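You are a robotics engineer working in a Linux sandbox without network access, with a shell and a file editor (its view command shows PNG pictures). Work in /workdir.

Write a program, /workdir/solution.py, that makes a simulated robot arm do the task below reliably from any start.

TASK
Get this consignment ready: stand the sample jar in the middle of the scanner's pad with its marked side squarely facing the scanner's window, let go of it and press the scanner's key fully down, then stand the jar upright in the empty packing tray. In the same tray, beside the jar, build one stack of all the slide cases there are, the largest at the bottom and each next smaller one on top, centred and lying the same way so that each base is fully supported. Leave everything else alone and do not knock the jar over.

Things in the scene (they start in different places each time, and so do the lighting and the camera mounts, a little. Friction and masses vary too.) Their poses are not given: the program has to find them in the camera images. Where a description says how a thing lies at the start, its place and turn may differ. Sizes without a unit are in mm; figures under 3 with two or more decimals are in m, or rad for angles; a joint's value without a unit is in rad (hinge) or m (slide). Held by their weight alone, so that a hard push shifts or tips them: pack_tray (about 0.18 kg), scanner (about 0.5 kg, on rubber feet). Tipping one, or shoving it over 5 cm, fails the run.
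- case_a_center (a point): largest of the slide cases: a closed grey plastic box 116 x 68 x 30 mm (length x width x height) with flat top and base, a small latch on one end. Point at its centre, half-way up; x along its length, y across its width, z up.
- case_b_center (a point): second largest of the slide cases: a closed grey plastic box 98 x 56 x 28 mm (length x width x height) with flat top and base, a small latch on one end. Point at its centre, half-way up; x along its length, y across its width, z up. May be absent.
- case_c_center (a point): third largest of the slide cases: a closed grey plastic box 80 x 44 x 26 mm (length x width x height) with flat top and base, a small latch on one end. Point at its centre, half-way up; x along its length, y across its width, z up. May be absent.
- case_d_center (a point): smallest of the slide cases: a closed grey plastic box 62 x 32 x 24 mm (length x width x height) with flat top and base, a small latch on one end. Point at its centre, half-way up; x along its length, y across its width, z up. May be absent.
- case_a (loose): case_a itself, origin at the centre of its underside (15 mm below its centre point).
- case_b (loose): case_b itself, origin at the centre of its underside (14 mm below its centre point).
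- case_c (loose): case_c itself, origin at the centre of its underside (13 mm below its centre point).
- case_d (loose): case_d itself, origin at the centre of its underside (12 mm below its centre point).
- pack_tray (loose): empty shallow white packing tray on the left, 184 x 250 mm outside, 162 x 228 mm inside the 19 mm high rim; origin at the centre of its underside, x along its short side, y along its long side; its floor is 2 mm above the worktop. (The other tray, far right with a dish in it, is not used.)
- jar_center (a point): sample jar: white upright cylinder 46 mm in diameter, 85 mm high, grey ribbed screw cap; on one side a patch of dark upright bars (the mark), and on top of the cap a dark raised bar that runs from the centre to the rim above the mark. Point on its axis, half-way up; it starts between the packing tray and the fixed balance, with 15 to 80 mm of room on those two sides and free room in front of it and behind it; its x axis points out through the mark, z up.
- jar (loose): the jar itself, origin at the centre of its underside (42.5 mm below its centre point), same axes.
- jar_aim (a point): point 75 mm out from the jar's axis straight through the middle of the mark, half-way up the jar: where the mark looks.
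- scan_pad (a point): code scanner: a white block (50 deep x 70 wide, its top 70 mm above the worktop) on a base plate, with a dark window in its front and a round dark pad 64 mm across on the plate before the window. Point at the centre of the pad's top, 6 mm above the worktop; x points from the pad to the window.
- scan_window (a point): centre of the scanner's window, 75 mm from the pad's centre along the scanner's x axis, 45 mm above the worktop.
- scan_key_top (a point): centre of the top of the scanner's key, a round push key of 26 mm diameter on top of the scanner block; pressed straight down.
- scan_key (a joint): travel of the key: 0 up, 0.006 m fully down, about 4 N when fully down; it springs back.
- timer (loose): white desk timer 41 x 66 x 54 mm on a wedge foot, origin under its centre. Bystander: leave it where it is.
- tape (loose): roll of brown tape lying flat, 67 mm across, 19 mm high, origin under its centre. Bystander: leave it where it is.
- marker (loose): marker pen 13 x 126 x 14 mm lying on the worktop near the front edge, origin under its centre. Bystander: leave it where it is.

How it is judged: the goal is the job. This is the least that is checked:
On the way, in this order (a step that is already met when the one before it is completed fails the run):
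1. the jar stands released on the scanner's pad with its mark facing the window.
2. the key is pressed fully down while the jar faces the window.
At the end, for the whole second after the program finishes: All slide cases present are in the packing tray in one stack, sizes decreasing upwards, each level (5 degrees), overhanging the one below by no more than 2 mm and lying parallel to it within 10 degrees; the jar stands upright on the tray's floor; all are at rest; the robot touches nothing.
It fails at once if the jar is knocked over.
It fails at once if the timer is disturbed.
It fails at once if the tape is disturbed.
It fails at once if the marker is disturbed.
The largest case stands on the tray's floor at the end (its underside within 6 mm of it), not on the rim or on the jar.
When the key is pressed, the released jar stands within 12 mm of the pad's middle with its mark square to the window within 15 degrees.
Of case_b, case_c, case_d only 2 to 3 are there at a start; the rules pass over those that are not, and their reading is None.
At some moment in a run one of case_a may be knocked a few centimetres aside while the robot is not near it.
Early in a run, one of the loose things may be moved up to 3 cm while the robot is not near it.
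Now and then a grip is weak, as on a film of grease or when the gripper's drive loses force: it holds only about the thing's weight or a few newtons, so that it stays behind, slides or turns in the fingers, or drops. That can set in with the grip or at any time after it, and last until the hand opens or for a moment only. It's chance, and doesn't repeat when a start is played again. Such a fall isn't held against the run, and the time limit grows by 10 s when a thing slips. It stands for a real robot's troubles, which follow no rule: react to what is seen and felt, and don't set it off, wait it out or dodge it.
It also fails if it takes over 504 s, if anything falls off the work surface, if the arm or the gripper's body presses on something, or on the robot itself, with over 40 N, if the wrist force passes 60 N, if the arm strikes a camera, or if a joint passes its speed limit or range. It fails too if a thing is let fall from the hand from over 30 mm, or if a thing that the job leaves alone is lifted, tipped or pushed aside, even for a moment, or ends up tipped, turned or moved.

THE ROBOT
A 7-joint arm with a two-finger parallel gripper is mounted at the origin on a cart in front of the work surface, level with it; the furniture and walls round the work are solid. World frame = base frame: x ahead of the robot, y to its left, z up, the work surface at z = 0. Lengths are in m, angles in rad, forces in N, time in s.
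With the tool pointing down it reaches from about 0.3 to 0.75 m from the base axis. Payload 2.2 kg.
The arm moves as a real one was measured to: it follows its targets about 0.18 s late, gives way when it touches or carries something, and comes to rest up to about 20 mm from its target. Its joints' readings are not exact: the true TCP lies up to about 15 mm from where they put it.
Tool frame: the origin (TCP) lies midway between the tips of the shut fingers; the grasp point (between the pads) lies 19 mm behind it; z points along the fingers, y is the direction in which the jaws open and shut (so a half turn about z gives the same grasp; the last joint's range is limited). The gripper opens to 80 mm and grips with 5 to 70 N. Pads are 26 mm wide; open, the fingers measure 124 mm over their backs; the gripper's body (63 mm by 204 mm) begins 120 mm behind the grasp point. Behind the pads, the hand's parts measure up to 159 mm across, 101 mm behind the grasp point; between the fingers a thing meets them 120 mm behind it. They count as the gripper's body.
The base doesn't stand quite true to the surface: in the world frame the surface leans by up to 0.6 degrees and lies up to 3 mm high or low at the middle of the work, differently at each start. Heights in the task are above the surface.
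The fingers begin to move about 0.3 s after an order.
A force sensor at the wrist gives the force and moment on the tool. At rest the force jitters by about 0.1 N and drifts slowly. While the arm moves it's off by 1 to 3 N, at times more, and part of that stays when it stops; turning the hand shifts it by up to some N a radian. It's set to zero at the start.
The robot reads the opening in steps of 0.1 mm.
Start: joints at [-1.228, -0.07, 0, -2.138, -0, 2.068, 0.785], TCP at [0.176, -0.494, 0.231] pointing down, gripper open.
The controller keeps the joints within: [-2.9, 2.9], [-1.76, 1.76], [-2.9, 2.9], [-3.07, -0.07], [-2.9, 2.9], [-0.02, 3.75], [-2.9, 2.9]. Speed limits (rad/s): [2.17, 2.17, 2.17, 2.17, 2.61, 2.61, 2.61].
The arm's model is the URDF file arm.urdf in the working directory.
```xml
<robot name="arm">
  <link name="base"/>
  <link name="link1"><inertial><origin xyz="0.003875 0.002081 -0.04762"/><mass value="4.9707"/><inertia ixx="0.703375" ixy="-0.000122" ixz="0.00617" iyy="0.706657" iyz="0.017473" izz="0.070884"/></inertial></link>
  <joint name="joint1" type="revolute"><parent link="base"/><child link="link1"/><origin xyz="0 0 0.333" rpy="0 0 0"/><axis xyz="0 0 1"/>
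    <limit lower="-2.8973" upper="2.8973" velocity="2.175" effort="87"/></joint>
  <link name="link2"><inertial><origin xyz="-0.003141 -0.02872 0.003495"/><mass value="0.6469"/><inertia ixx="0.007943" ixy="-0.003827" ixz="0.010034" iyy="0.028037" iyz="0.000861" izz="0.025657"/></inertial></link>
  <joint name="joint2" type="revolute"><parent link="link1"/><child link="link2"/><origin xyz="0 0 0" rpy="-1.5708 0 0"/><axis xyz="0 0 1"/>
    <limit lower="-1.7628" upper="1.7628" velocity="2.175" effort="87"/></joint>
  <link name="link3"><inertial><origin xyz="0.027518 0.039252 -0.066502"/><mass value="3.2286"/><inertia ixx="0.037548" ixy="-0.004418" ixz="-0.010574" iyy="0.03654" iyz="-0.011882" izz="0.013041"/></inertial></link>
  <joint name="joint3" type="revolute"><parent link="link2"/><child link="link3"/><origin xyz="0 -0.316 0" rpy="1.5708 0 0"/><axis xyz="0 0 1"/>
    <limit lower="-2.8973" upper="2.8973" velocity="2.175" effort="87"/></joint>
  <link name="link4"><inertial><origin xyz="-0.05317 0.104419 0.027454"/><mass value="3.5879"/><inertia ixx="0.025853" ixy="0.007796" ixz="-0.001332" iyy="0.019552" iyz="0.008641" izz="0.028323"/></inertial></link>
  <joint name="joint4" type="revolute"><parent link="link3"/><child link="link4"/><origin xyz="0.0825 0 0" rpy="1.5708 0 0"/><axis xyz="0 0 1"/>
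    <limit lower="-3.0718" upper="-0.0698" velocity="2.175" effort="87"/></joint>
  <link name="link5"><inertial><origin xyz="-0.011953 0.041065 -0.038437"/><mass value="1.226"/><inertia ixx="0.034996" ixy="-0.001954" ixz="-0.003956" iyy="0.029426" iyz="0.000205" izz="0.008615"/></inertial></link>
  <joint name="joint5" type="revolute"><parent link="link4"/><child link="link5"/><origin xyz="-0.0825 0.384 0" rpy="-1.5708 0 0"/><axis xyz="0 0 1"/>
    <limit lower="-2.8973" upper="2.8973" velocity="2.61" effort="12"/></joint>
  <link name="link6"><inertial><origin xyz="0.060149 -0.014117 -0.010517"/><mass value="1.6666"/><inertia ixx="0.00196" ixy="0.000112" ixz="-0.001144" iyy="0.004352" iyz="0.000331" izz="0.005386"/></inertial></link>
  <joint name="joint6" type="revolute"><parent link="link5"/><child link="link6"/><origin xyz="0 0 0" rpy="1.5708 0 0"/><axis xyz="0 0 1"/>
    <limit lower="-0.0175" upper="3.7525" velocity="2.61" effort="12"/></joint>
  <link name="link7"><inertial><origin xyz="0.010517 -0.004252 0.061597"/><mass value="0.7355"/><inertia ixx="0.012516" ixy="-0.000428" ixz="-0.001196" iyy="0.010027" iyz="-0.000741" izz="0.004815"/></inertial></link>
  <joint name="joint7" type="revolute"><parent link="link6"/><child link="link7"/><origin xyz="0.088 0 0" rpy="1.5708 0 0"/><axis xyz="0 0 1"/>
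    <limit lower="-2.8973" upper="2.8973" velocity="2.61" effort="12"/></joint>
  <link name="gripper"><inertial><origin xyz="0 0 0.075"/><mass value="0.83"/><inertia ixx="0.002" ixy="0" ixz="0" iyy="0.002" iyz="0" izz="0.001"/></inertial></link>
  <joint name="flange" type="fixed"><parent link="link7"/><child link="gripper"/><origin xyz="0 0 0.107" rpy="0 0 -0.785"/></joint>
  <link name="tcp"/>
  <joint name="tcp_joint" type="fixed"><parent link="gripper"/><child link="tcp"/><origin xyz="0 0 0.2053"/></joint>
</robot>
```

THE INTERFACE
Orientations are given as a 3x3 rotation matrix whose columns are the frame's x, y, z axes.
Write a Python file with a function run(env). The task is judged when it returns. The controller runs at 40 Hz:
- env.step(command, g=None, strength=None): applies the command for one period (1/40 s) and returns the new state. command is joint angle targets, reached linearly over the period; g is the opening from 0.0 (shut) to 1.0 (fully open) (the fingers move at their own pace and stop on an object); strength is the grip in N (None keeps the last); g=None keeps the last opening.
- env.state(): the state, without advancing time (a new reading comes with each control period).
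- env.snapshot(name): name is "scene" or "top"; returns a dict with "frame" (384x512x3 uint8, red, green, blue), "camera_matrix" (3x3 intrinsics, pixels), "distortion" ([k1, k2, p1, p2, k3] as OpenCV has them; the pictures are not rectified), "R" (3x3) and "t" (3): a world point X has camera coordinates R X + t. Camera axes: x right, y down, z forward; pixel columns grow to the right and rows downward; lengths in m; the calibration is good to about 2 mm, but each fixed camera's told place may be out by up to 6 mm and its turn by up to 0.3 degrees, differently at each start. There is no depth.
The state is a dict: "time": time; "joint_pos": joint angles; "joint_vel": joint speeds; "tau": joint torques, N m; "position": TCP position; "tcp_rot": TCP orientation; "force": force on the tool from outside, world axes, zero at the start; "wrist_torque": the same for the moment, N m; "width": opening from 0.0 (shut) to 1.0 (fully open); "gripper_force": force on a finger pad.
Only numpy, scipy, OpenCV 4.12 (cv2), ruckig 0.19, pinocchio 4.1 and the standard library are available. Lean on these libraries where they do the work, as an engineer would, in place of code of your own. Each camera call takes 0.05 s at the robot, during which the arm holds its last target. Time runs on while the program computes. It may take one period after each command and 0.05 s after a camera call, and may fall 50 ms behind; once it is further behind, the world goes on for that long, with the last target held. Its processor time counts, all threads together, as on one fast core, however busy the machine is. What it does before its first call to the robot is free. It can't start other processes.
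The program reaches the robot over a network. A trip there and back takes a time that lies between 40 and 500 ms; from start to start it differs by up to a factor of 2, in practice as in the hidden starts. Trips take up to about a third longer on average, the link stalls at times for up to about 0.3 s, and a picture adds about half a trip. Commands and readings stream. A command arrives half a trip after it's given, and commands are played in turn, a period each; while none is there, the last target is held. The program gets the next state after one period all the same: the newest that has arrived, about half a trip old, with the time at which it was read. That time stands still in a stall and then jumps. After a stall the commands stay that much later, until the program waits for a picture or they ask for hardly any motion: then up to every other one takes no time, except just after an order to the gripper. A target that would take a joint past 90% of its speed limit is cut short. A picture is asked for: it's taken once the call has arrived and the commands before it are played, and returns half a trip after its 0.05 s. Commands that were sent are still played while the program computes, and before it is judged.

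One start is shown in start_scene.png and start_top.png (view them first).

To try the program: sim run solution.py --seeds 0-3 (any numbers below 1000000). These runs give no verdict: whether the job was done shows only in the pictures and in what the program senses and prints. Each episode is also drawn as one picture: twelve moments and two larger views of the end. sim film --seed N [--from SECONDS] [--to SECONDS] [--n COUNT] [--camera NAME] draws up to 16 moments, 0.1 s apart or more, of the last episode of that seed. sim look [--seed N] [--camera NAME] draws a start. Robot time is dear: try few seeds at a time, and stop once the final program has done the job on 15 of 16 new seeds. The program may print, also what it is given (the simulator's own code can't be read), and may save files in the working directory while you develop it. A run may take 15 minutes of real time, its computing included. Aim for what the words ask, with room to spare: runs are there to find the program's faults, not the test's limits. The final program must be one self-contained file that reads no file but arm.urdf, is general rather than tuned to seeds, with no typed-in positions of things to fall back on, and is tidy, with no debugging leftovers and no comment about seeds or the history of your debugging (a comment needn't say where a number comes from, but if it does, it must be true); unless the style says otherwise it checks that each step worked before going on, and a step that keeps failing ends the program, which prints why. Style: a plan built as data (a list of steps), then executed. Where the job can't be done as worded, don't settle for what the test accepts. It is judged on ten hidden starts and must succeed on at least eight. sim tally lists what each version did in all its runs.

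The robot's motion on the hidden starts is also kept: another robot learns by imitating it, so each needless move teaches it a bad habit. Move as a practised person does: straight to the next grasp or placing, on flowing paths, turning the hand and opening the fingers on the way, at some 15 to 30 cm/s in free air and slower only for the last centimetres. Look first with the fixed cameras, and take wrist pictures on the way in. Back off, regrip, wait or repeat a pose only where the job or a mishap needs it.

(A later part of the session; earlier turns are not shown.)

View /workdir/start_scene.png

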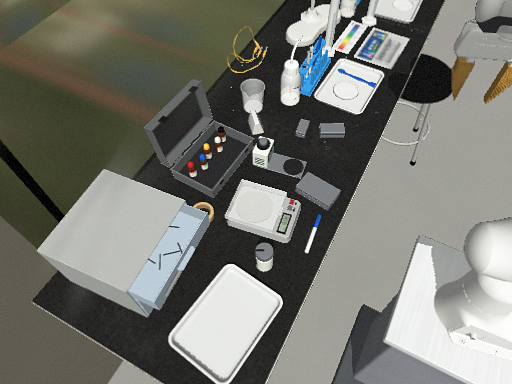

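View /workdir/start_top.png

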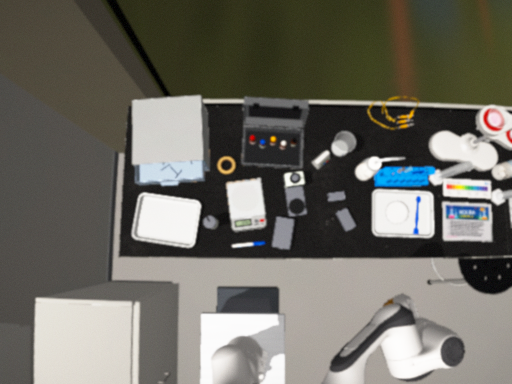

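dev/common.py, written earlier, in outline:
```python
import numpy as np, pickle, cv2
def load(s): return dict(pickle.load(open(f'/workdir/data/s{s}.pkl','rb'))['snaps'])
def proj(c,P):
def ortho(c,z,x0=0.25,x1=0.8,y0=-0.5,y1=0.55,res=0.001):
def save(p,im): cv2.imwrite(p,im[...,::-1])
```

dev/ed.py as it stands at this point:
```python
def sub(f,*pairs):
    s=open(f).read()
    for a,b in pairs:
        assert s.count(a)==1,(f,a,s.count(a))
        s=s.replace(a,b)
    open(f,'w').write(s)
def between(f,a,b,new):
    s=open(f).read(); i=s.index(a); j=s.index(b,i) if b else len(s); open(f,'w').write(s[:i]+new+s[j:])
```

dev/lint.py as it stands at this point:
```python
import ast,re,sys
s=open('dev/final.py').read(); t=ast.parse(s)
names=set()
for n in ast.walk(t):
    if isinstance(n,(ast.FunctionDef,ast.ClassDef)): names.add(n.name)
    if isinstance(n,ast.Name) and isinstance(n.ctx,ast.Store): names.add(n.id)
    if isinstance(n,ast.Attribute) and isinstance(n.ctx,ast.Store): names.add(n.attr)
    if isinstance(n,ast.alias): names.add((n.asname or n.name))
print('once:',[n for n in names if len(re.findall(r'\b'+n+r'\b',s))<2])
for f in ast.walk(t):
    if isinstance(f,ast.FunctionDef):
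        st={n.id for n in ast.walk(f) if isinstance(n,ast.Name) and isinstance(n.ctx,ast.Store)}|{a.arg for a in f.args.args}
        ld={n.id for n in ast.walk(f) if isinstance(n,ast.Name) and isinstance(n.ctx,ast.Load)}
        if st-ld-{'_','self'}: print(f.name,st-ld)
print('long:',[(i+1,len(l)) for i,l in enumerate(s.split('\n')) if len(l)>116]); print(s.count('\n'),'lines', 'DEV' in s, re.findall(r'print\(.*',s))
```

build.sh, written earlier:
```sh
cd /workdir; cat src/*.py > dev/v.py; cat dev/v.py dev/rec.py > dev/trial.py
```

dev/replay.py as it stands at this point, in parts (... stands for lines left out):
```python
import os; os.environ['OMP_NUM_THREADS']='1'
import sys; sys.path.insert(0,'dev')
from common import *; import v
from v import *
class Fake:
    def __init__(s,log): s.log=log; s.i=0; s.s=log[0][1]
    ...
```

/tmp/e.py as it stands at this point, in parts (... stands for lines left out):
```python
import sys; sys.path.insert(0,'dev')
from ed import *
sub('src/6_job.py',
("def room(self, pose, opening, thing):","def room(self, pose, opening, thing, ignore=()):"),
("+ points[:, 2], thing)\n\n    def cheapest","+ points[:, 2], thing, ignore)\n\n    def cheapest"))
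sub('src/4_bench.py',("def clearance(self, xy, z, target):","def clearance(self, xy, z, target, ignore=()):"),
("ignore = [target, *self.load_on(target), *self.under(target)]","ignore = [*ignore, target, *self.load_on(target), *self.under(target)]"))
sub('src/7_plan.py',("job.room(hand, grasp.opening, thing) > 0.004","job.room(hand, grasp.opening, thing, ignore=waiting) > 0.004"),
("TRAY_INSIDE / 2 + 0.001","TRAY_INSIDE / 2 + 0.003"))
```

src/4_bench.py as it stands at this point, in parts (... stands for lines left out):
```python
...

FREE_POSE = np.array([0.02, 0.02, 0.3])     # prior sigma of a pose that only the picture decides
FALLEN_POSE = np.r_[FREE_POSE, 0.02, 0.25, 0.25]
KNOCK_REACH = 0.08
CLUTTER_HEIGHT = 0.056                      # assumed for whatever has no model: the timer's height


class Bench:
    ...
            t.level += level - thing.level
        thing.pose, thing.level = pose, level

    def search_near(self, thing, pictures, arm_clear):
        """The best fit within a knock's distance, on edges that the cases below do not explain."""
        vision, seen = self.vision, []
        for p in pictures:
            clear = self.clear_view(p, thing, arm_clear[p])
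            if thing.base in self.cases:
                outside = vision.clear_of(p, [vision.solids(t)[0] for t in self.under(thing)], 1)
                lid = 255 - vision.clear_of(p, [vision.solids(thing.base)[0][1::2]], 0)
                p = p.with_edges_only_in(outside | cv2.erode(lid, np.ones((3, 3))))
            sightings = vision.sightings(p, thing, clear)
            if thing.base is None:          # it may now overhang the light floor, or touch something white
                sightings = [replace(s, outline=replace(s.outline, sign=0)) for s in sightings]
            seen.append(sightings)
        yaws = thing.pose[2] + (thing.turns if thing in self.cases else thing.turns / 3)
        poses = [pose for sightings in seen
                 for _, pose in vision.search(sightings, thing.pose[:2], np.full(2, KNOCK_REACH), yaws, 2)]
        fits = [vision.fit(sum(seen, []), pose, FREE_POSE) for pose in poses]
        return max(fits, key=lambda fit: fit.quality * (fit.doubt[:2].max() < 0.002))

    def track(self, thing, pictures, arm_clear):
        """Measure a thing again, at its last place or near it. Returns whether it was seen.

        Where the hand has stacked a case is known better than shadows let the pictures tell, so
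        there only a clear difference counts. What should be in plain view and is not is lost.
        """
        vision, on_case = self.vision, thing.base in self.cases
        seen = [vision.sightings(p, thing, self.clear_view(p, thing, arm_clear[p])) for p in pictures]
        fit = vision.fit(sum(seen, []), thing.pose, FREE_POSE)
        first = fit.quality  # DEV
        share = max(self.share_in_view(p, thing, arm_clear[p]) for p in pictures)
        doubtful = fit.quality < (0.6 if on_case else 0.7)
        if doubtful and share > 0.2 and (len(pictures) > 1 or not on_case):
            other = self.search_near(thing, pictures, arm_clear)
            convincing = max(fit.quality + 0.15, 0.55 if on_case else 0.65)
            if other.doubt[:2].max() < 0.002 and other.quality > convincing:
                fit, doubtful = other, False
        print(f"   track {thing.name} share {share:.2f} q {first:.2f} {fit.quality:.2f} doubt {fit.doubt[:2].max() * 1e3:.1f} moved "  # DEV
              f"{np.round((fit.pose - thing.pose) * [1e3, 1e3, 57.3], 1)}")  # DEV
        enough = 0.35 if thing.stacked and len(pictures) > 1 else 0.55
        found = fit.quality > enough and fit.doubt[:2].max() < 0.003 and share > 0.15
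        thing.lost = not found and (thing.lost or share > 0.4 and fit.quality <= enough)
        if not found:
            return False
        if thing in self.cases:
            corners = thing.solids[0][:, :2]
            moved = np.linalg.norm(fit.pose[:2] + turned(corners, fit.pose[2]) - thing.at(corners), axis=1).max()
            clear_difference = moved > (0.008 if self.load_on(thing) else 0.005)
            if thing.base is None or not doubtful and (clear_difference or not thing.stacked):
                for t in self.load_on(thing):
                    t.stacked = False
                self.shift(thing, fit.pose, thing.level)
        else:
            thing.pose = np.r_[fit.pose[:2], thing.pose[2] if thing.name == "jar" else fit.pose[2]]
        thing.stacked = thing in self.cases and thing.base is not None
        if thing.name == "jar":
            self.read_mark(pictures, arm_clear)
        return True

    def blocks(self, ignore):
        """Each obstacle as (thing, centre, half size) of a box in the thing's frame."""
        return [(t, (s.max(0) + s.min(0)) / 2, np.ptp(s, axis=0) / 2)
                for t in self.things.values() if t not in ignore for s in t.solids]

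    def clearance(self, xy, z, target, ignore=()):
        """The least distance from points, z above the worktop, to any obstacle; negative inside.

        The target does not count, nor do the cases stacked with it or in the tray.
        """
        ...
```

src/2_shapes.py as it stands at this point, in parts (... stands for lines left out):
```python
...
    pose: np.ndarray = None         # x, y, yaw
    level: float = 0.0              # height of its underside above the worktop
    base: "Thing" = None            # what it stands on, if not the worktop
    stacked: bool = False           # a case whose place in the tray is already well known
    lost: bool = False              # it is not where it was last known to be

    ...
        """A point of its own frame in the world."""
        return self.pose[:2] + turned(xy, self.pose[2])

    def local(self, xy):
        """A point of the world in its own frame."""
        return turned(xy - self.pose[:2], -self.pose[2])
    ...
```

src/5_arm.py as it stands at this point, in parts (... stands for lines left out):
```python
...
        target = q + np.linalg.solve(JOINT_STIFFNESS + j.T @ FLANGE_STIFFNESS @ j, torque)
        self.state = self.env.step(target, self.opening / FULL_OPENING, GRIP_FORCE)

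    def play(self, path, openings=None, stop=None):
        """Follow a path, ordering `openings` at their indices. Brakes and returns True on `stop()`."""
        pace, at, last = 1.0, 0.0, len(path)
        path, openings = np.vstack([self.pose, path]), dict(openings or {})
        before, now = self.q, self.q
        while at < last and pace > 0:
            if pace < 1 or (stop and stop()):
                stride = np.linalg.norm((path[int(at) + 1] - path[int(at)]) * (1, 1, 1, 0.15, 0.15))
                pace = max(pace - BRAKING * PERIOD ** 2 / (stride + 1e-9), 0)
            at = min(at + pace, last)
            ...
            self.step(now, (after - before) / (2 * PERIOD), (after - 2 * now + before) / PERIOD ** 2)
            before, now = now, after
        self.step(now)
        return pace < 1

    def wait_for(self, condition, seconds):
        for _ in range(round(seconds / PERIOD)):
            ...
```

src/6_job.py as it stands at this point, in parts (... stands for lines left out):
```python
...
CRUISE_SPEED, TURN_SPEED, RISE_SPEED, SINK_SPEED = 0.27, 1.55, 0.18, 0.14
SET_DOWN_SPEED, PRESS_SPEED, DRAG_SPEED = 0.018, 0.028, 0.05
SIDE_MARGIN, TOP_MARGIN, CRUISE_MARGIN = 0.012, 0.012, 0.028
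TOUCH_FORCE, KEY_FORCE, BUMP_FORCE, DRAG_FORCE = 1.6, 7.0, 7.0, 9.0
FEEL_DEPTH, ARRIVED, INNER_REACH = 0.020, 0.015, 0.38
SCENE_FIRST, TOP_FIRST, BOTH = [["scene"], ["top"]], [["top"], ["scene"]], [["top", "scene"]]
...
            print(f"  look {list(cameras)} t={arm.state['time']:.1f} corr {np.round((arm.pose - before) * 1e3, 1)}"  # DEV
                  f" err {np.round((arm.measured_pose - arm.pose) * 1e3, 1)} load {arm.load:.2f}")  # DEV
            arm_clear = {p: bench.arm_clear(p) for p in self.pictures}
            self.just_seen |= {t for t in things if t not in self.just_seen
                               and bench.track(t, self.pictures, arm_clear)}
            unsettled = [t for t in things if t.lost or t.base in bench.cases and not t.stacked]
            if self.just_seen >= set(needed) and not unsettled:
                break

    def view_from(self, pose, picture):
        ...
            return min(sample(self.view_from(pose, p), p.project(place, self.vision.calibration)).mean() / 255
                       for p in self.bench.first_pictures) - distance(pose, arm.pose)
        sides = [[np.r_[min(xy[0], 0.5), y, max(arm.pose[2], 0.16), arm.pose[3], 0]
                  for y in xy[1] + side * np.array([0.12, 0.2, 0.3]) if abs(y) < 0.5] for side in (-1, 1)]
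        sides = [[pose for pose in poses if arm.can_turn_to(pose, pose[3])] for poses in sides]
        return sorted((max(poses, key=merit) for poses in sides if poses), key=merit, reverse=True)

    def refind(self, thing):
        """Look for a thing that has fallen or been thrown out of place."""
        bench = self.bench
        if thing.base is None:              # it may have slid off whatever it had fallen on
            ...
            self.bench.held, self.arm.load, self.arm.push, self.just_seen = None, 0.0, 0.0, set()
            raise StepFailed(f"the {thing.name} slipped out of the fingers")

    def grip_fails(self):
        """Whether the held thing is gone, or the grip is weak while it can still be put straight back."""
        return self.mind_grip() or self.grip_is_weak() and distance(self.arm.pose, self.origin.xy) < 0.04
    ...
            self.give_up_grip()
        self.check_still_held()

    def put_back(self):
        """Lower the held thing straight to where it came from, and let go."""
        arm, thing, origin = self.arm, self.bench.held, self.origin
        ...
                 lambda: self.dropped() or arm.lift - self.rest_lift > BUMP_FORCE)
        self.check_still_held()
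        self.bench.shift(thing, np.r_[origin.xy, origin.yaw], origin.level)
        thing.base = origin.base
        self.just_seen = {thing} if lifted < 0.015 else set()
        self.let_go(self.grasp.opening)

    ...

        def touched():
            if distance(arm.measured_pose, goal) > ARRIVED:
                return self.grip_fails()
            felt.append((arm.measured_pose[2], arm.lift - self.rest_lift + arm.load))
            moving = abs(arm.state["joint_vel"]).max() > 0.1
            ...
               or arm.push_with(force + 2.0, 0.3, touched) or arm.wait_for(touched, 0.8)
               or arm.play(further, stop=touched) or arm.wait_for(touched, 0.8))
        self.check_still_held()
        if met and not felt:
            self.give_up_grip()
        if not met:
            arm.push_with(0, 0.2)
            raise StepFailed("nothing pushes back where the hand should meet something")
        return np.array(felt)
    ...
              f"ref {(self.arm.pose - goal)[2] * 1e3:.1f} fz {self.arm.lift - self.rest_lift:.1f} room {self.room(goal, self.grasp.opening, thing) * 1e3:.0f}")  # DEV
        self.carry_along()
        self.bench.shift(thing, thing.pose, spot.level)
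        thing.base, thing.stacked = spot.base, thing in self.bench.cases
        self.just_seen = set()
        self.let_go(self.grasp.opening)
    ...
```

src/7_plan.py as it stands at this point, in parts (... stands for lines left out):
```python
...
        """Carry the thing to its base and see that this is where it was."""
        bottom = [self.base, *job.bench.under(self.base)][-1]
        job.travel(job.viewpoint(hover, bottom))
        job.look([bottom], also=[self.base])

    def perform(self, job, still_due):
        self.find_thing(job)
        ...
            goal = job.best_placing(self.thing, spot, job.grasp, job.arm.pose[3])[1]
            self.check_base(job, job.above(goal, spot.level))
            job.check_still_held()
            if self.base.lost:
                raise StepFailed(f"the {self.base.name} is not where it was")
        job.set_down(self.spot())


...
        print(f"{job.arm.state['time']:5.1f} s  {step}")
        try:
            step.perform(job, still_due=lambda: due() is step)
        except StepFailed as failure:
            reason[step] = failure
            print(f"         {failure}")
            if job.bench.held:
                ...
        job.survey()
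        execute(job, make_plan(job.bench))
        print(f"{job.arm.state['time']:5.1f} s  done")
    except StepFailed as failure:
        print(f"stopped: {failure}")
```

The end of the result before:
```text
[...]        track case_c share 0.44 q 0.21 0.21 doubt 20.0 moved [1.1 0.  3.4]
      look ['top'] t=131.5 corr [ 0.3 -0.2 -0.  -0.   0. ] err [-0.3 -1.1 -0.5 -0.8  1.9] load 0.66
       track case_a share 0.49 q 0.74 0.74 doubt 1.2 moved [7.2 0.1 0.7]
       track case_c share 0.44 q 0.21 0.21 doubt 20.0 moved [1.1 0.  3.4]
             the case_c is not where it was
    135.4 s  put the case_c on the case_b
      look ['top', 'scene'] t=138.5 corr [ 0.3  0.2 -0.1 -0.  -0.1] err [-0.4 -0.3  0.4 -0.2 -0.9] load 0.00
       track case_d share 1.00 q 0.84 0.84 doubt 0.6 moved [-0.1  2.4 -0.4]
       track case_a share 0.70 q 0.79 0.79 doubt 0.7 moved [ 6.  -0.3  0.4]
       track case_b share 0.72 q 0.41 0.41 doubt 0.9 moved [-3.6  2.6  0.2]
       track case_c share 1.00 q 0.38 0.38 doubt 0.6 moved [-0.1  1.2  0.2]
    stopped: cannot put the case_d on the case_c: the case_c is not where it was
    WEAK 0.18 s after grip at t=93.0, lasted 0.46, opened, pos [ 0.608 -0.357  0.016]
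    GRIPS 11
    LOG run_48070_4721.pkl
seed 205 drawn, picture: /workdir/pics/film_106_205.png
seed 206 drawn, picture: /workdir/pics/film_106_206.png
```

```bash
cd /workdir; python3 dev/replay.py run_48070_4721.pkl case_a,case_b,case_c 2 > /dev/null; cp pics/a.png pics/b.png; python3 dev/replay.py run_50907_2802.pkl case_a,case_b,case_c 2 > /dev/null
```

View /workdir/pics/b.png

View /workdir/pics/a.png

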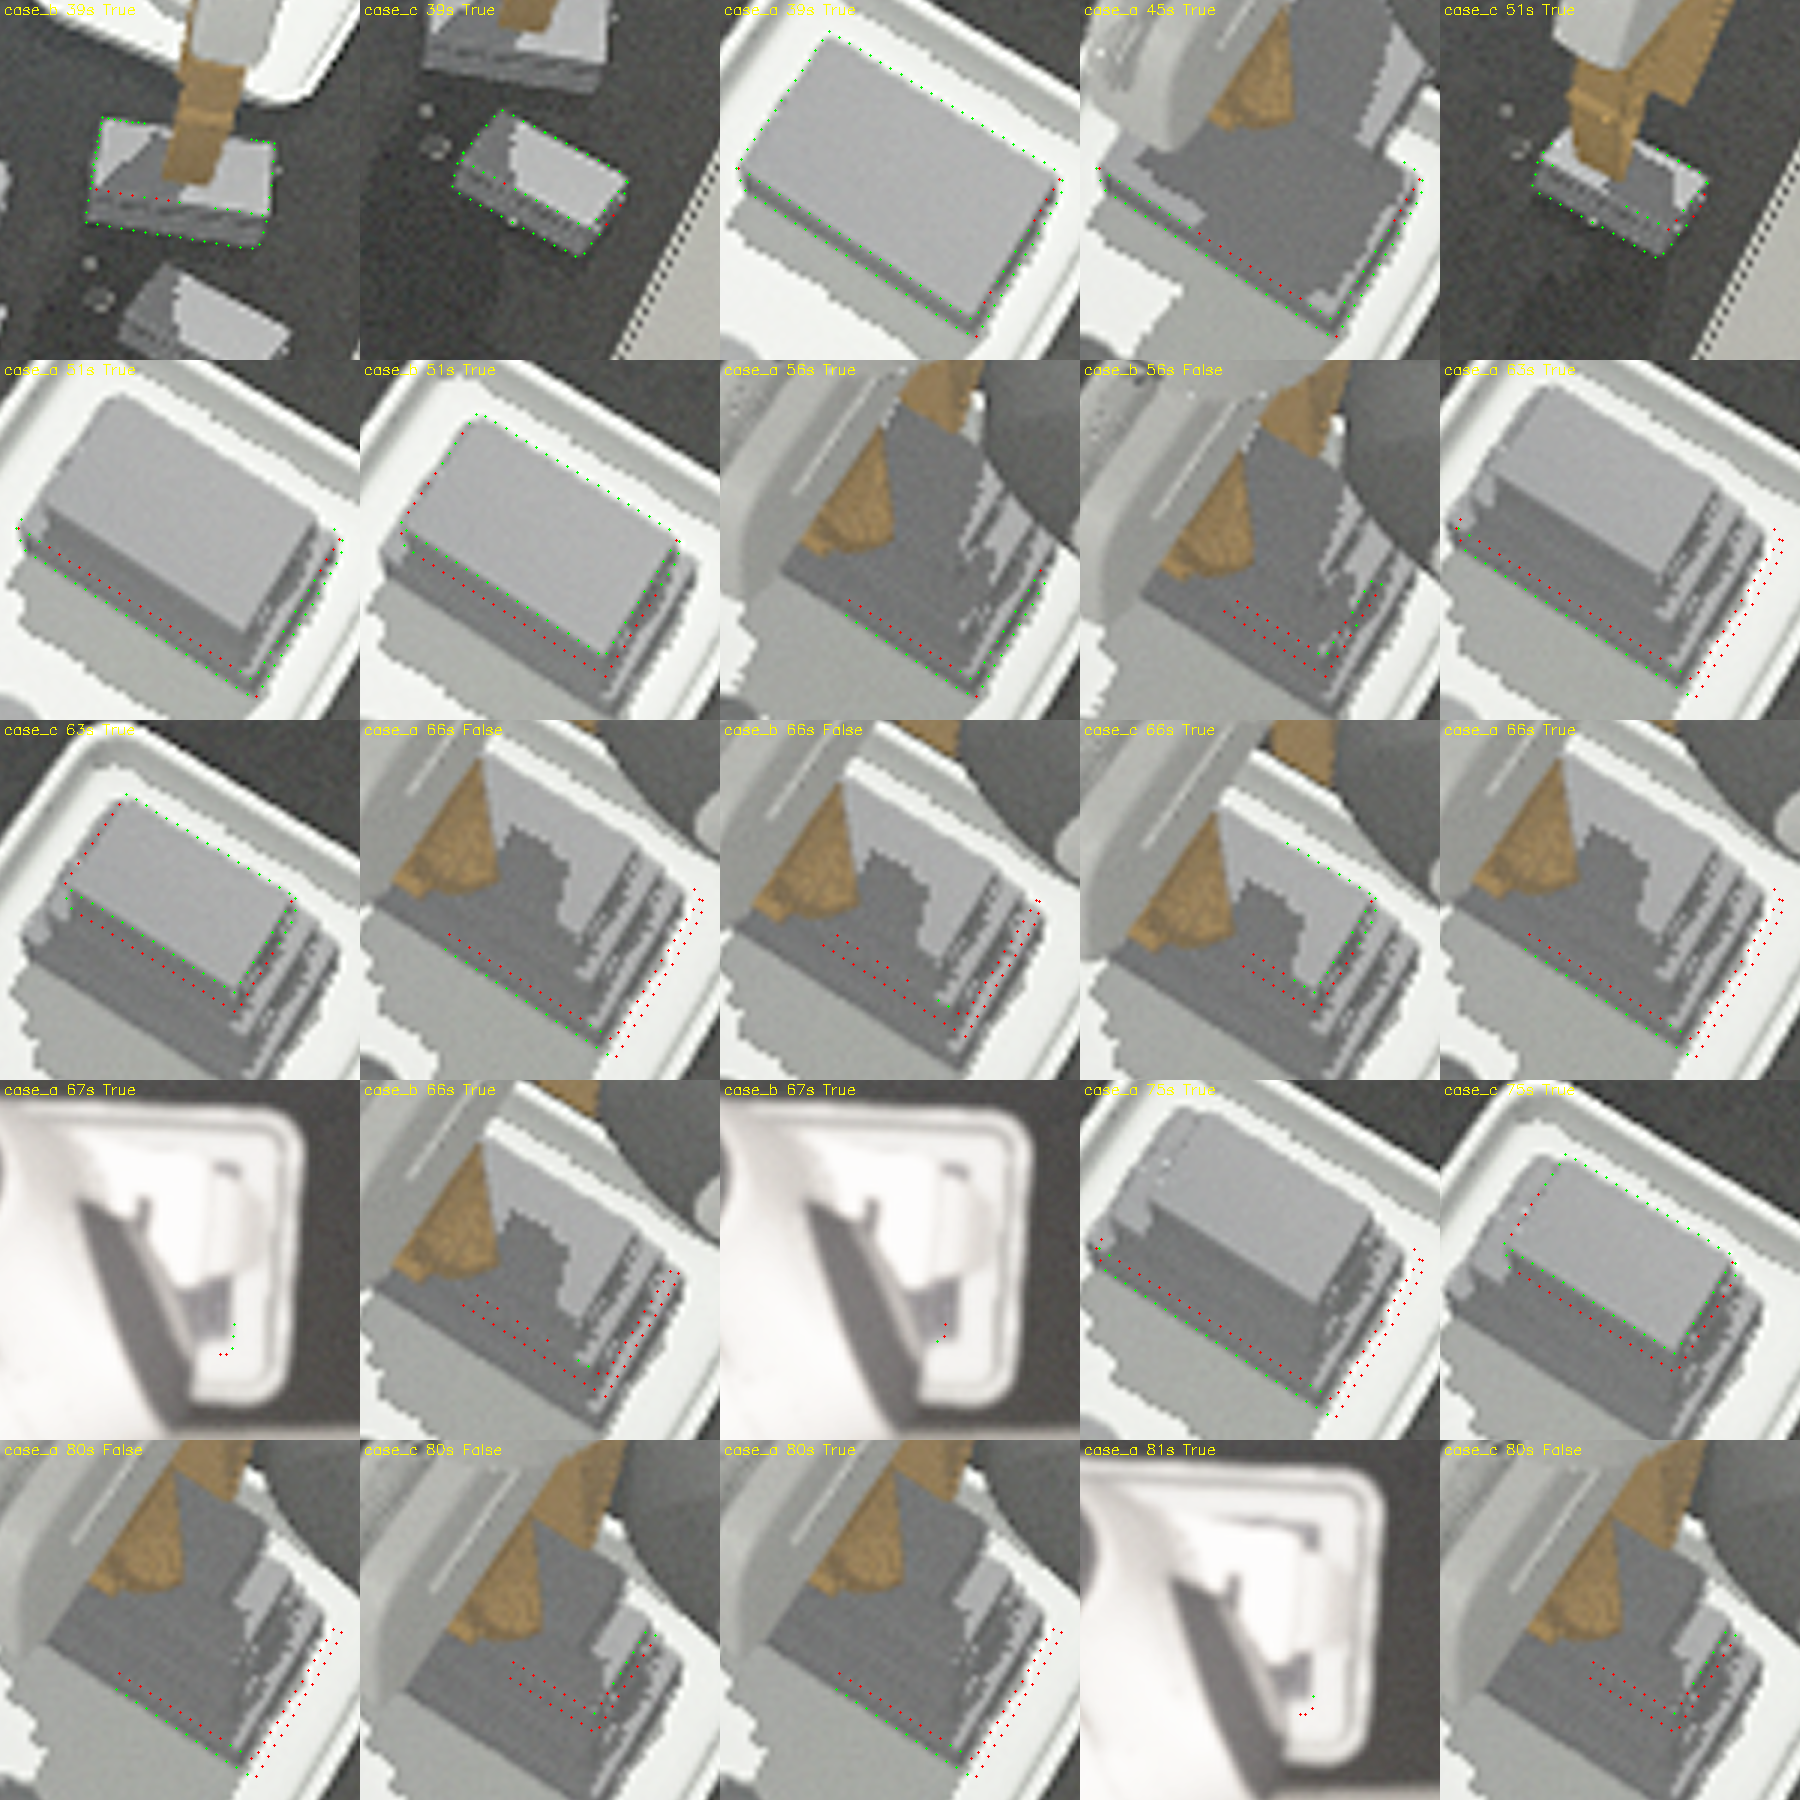

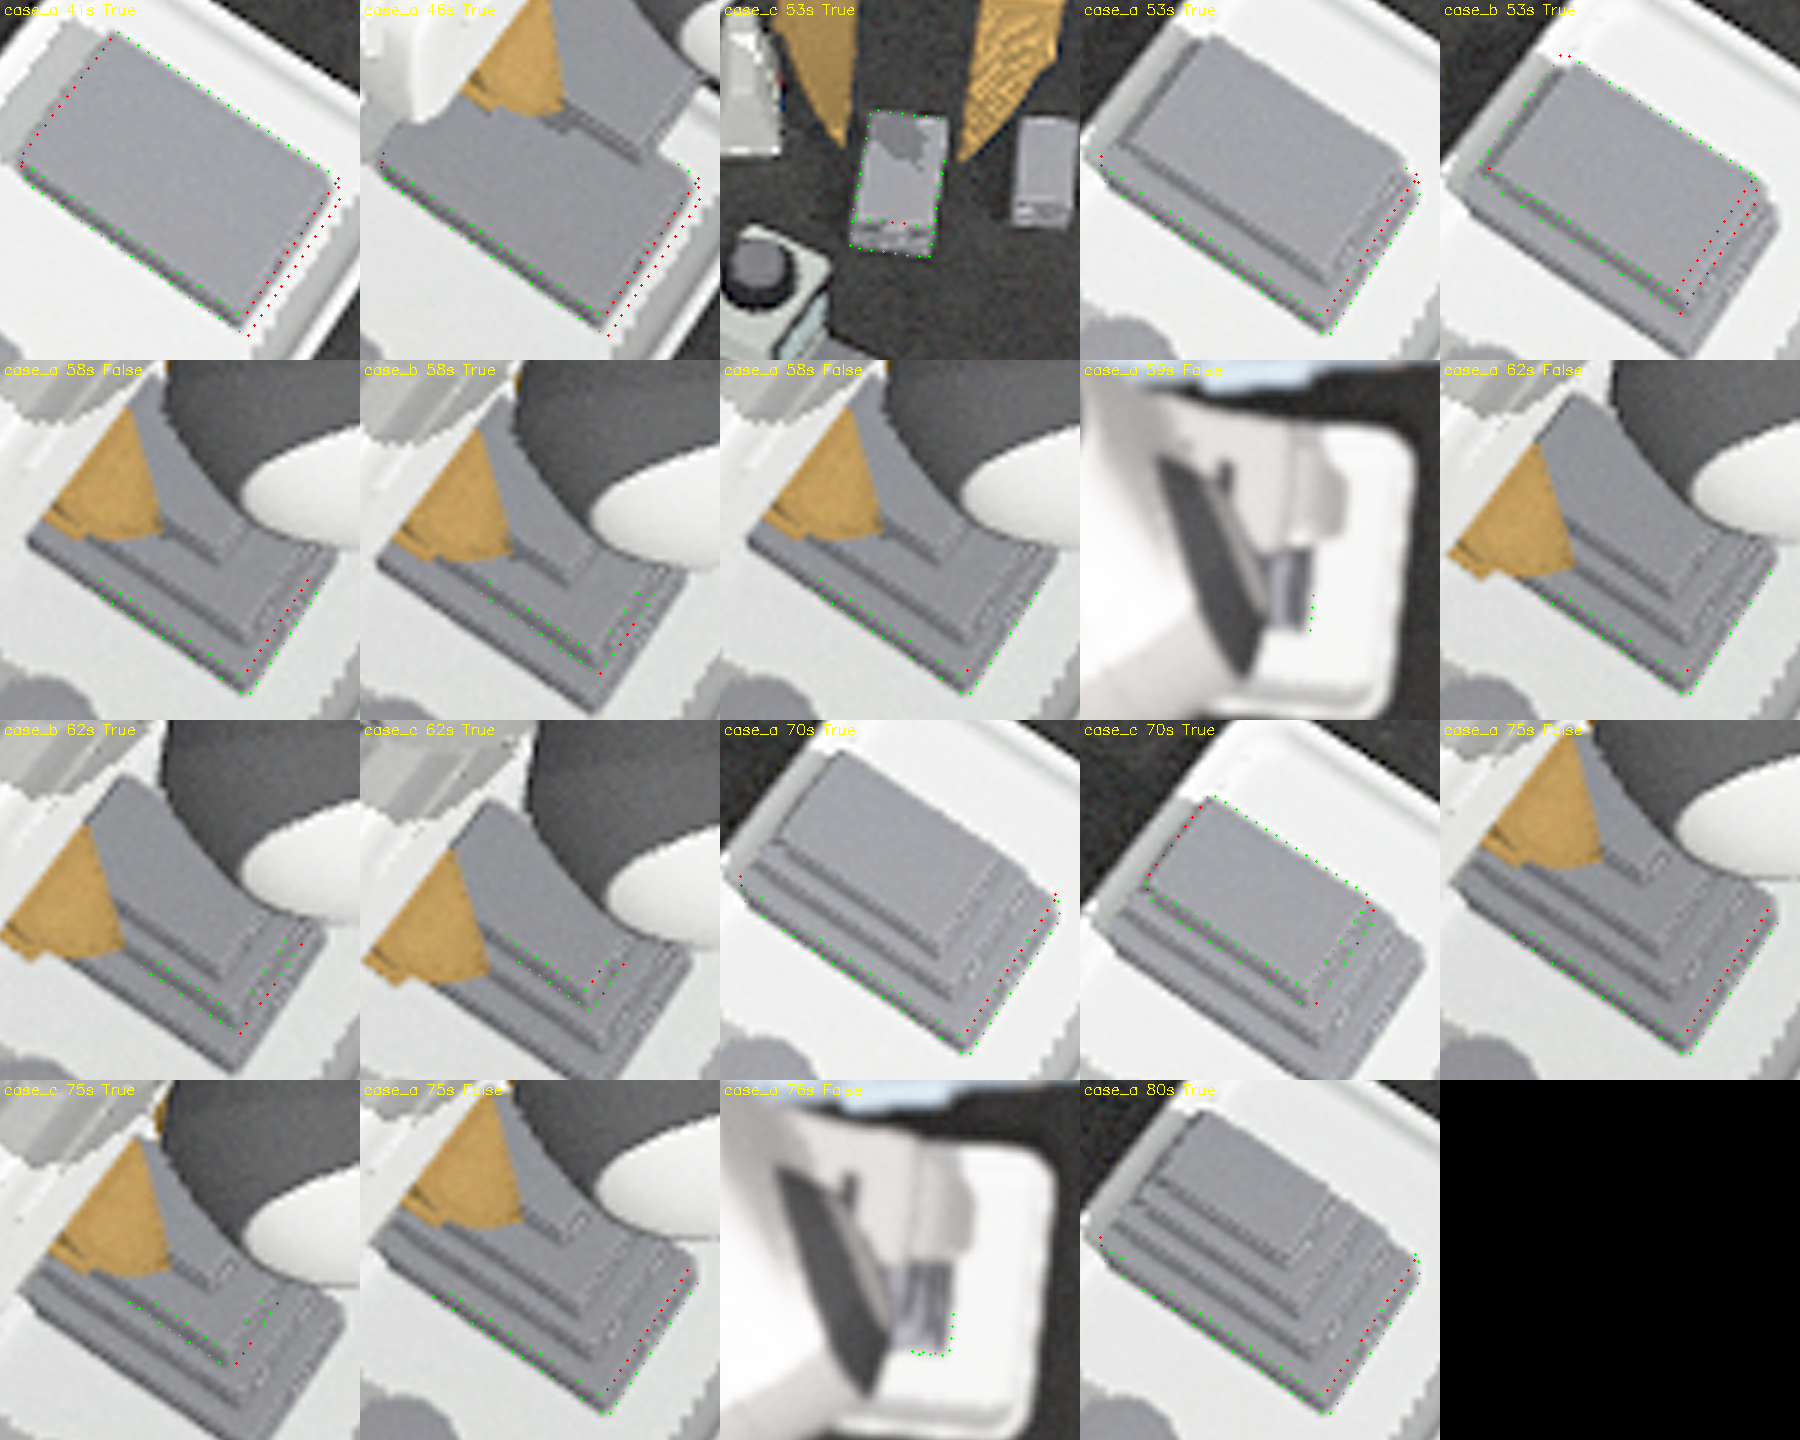

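```bash
cd /workdir; cp dev/v.py dev/vold.py; cat > dev/mkset.py <<'EOF'
import os; os.environ['OMP_NUM_THREADS']='1'
import sys,io,contextlib,glob; sys.path.insert(0,'dev')
from common import *; import vold as v
from vold import *
exec(open('dev/replay.py').read().split('from v import *')[1].split('ims=[]')[0])
oi=Picture.__init__
def init(self,c,shot,st): oi(self,c,shot,st); self.raw=(c,shot,st)
Picture.__init__=init
data=[]
def dump(b): return dict(things={n:(t.pose.copy(),t.level,t.base and t.base.name,t.stacked) for n,t in b.things.items()},held=b.held and b.held.name,cal=b.vision.calibration.copy(),cov=b.vision.covariance.copy())
class Stop(Exception): pass
orc=Bench.recalibrate; ol=Job.look
def look(job,*a,**k):
    job.bench.job=job; ol(job,*a,**k)
def rc(b,pics):
    orc(b,pics); job=b.job
    if abs(job.arm.measured_pose-job.arm.pose)[:3].max()>0.02: raise Stop
    if b['case_a'].base is not None:
        data.append(dict(run=f,t=job.arm.state['time'],pics=[p.raw for p in job.pictures],**dump(b)))
Job.look=look; Bench.recalibrate=rc
for f in 'run_49176_2263 run_49927_2752 run_51026_2419 run_52932_2335 run_49888_2525 run_50273_2687 run_49540_2698 run_52111_2353 run_48874_2293 run_49048_2614 run_51826_2395 run_49549_2446 run_50907_2802 run_48070_4721 run_49612_2493 run_49187_2138 run_50326_3070 run_50326_3101'.split():
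    log=pickle.load(open(f'data/{f}.pkl','rb')); n=len(data); job=Job(Fake(log)); ok=False
    try:
        with contextlib.redirect_stdout(io.StringIO()): job.survey(); execute(job,make_plan(job.bench)); ok=True
    except (EOFError,StepFailed,IndexError,Stop) as e: pass
    if ok: e=log[-1]; data.append(dict(run=f,t=999,pics=[('scene',e[1],e[3]),('top',e[2],e[3])],**dump(job.bench)))
    print(f,len(data)-n,ok)
pickle.dump(data,open('data/set.pkl','wb'))
EOF
python3 dev/mkset.py
```

```bash
cd /workdir; cat > /tmp/e.py <<'EOF'
import sys; sys.path.insert(0,'dev')
from ed import *
between('src/4_bench.py','    def search_near(self','    def blocks(self','''    def search_near(self, thing, pictures, arm_clear):
        """The fits within a knock's distance, on edges that the cases below do not explain."""
        vision, seen = self.vision, []
        for p in pictures:
            clear = self.clear_view(p, thing, arm_clear[p])
            if thing.base in self.cases:
                outside = vision.clear_of(p, [vision.solids(t)[0] for t in self.under(thing)], 1)
                lid = 255 - vision.clear_of(p, [vision.solids(thing.base)[0][1::2]], 0)
                p = p.with_edges_only_in(outside | cv2.erode(lid, np.ones((3, 3))))
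            sightings = vision.sightings(p, thing, clear)
            if thing.base is None:          # it may now overhang the light floor, or touch something white
                sightings = [replace(s, outline=replace(s.outline, sign=0)) for s in sightings]
            seen.append(sightings)
        yaws = thing.pose[2] + (thing.turns if thing in self.cases else thing.turns / 3)
        poses = [pose for sightings in seen
                 for _, pose in vision.search(sightings, thing.pose[:2], np.full(2, KNOCK_REACH), yaws, 2)]
        fits = [vision.fit(sum(seen, []), pose, FREE_POSE) for pose in poses]
        if thing.base is self.things["tray"]:
            fits = [fit for fit in fits if (abs(thing.base.local(thing.footprint_at(fit.pose)))
                                            < thing.base.size[:2] / 2).all()]
        return [fit for fit in fits if fit.doubt[:2].max() < 0.002]

    def track(self, thing, pictures, arm_clear):
        """Measure a thing again, at its last place or near it.

        Returns whether it was seen, or None if too little of it is in view to tell.

        The stack is grey on grey, and shadows on it can mislead. So while the hand is over it the
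        pictures may only confirm its place, and it takes both cameras to overturn where the hand
        has put one case on another.
        """
        vision, is_case = self.vision, thing in self.cases
        seen = [vision.sightings(p, thing, self.clear_view(p, thing, arm_clear[p])) for p in pictures]
        fit = vision.fit(sum(seen, []), thing.pose, FREE_POSE)
        share = max(self.share_in_view(p, thing, arm_clear[p]) for p in pictures)
        moved = np.linalg.norm(thing.footprint_at(fit.pose) - thing.at(thing.footprint), axis=1).max()
        print(f"   track {thing.name} share {share:.2f} q {fit.quality:.2f} {fit.quality:.2f} doubt {fit.doubt[:2].max() * 1e3:.1f} moved "  # DEV
              f"{np.round((fit.pose - thing.pose) * [1e3, 1e3, 57.3], 1)}")  # DEV
        if is_case and thing.base and distance(vision.arm_frame(pictures[0].q).translation, thing.pose) < SHADED:
            return bool(fit.quality > 0.5 and fit.doubt[:2].max() < 0.005 and moved < 0.004)
        if thing.stacked:
            agrees = bool(fit.quality > 0.5 and moved < 0.005)
            if agrees or len(pictures) == 1:
                return agrees
        if fit.quality < 0.7 and share > 0.2:
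            better = [other for other in self.search_near(thing, pictures, arm_clear)
                      if other.quality > max(fit.quality + 0.15, 0.65)]
            if better: print("    found", thing.name, [(round(o.quality, 2), np.round((o.pose - thing.pose) * [1e3, 1e3, 57.3], 1)) for o in better][:2])  # DEV
            if thing.stacked and not better:
                return bool(fit.quality > 0.3)
            fit = max([fit, *better], key=lambda other: other.quality)
        missing = fit.quality < (0.45 if thing.base in self.cases else 0.55)
        if missing or fit.doubt[:2].max() > 0.003 or share < 0.15:
            thing.lost |= missing and share > 0.4
            return False if share > 0.4 else None
        thing.lost, thing.stacked = False, thing.base in self.cases
        if is_case:
            self.shift(thing, fit.pose, thing.level)
        elif thing.name == "jar":
            thing.pose = np.r_[fit.pose[:2], thing.pose[2]]
            self.read_mark(pictures, arm_clear)
        else:
            thing.pose = fit.pose
        return True

''')
sub('src/4_bench.py',("KNOCK_REACH = 0.08\n","KNOCK_REACH = 0.08\nSHADED = 0.15                               # this near, the hand hides and shades the stack\n"))
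sub('src/2_shapes.py',("""    def local(self, xy):""",'''    def footprint_at(self, pose):
        return pose[:2] + turned(self.footprint, pose[2])

    def local(self, xy):'''),
("# a case whose place in the tray is already well known","# its place on the case below is well known"))
sub('src/5_arm.py',
('''Brakes and returns True on `stop()`."""
        pace, at, last = 1.0, 0.0, len(path)''','''Brakes on `stop()`, and returns what it said."""
        pace, at, last, stopped = 1.0, 0.0, len(path), False'''),
("""            if pace < 1 or (stop and stop()):
""","""            if stopped := stopped or stop():
"""),
("def play(self, path, openings=None, stop=None):","def play(self, path, openings=None, stop=lambda: False):"),
("        return pace < 1\n","        return stopped\n"))
between('src/6_job.py','    def grip_fails(self)','    def put_back(self)','''    def mishap(self):
        """Why a move through free air has to stop, if it has to."""
        if self.mind_grip():
            return "the hand is empty"
        if self.grip_is_weak() and distance(self.arm.pose, self.origin.xy) < 0.04:
            return f"the grip on the {self.bench.held.name} went weak"      # it can still go straight back
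        if np.linalg.norm(self.arm.state["force"]) > CRASH_FORCE:
            return "the hand ran into something"
        return None

    def travel(self, goal, opening=None):
        """Move through free air, setting the fingers on the way and minding what they hold."""
        mishap = self.arm.play(*self.path_to(goal, opening), self.mishap)
        self.check_still_held()
        if mishap:
            raise StepFailed(mishap)

''')
sub('src/6_job.py',
("                return self.grip_fails()","                return self.mishap()"),
("""        if met and not felt:
            self.give_up_grip()
        if not met:
""","""        if isinstance(met, str):
            raise StepFailed(met)
        if not met or not felt:
"""),
("TOUCH_FORCE, KEY_FORCE, BUMP_FORCE, DRAG_FORCE = 1.6, 7.0, 7.0, 9.0","TOUCH_FORCE, KEY_FORCE, BUMP_FORCE, DRAG_FORCE, CRASH_FORCE = 1.6, 7.0, 7.0, 9.0, 22.0"),
("""            self.just_seen |= {t for t in things if t not in self.just_seen
                               and bench.track(t, self.pictures, arm_clear)}
            unsettled = [t for t in things if t.lost or t.base in bench.cases and not t.stacked]
            if self.just_seen >= set(needed) and not unsettled:
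""","""            seen = {t: bench.track(t, self.pictures, arm_clear) for t in things if t not in self.just_seen}
            self.just_seen |= {t for t in seen if seen[t]}
            if self.just_seen >= set(needed) and False not in seen.values():
"""),
("np.array([0.12, 0.2, 0.3])","np.array([0.17, 0.23, 0.3])"),
("thing.base, thing.stacked = spot.base, thing in self.bench.cases","thing.base, thing.stacked = spot.base, spot.base in self.bench.cases"),
("""        thing.base = origin.base
        self.just_seen = {thing}""","""        thing.base, thing.stacked = origin.base, origin.base in self.bench.cases
        self.just_seen = {thing}"""),
('"""Look for a thing that has fallen or been thrown out of place."""','"""Step aside and look for a thing that is not where it should be."""'))
sub('src/7_plan.py',
("""        job.look([bottom], also=[self.base])
""","""        job.look([bottom])
        if bottom not in job.just_seen and (bottom.lost or bottom in job.bench.cases):
            job.refind(bottom)
"""),
("""            if self.base.lost:
                raise StepFailed(f"the {self.base.name} is not where it was")
""","""            if self.base.lost or not still_due():
                raise StepFailed(f"the {self.base.name} is not where it was")
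"""),
("""        except StepFailed as failure:
            reason[step]""","""            reason.pop(step, None)
        except StepFailed as failure:
            reason[step]"""))
EOF
python3 /tmp/e.py; sh build.sh; python3 dev/lint.py | head -7
```

```text
run_49176_2263 3 False
run_49927_2752 0 False
run_51026_2419 3 False
run_52932_2335 0 False
run_49888_2525 0 False
run_50273_2687 8 True
run_49540_2698 8 True
run_52111_2353 4 False
run_48874_2293 5 False
run_49048_2614 0 False
run_51826_2395 8 True
run_49549_2446 7 True
run_50907_2802 11 True
run_48070_4721 23 False
run_49612_2493 2 False
run_49187_2138 1 False
run_50326_3070 4 False
run_50326_3101 1 False
```

```text
once: ['target_position', 'max_acceleration', 'minimum_duration', 'min_acceleration', 'max_velocity', 'max_jerk', '__getitem__']
stands_well {'job'}
stands_well {'job'}
done {'job'}
perform {'still_due'}
long: []
1659 lines False ['print(self):', 'print(f"{job.arm.state[\'time\']:5.1f} s  {step}")', 'print(f"         {failure}")', 'print(f"{job.arm.state[\'time\']:5.1f} s  done")', 'print(f"stopped: {failure}")']
```

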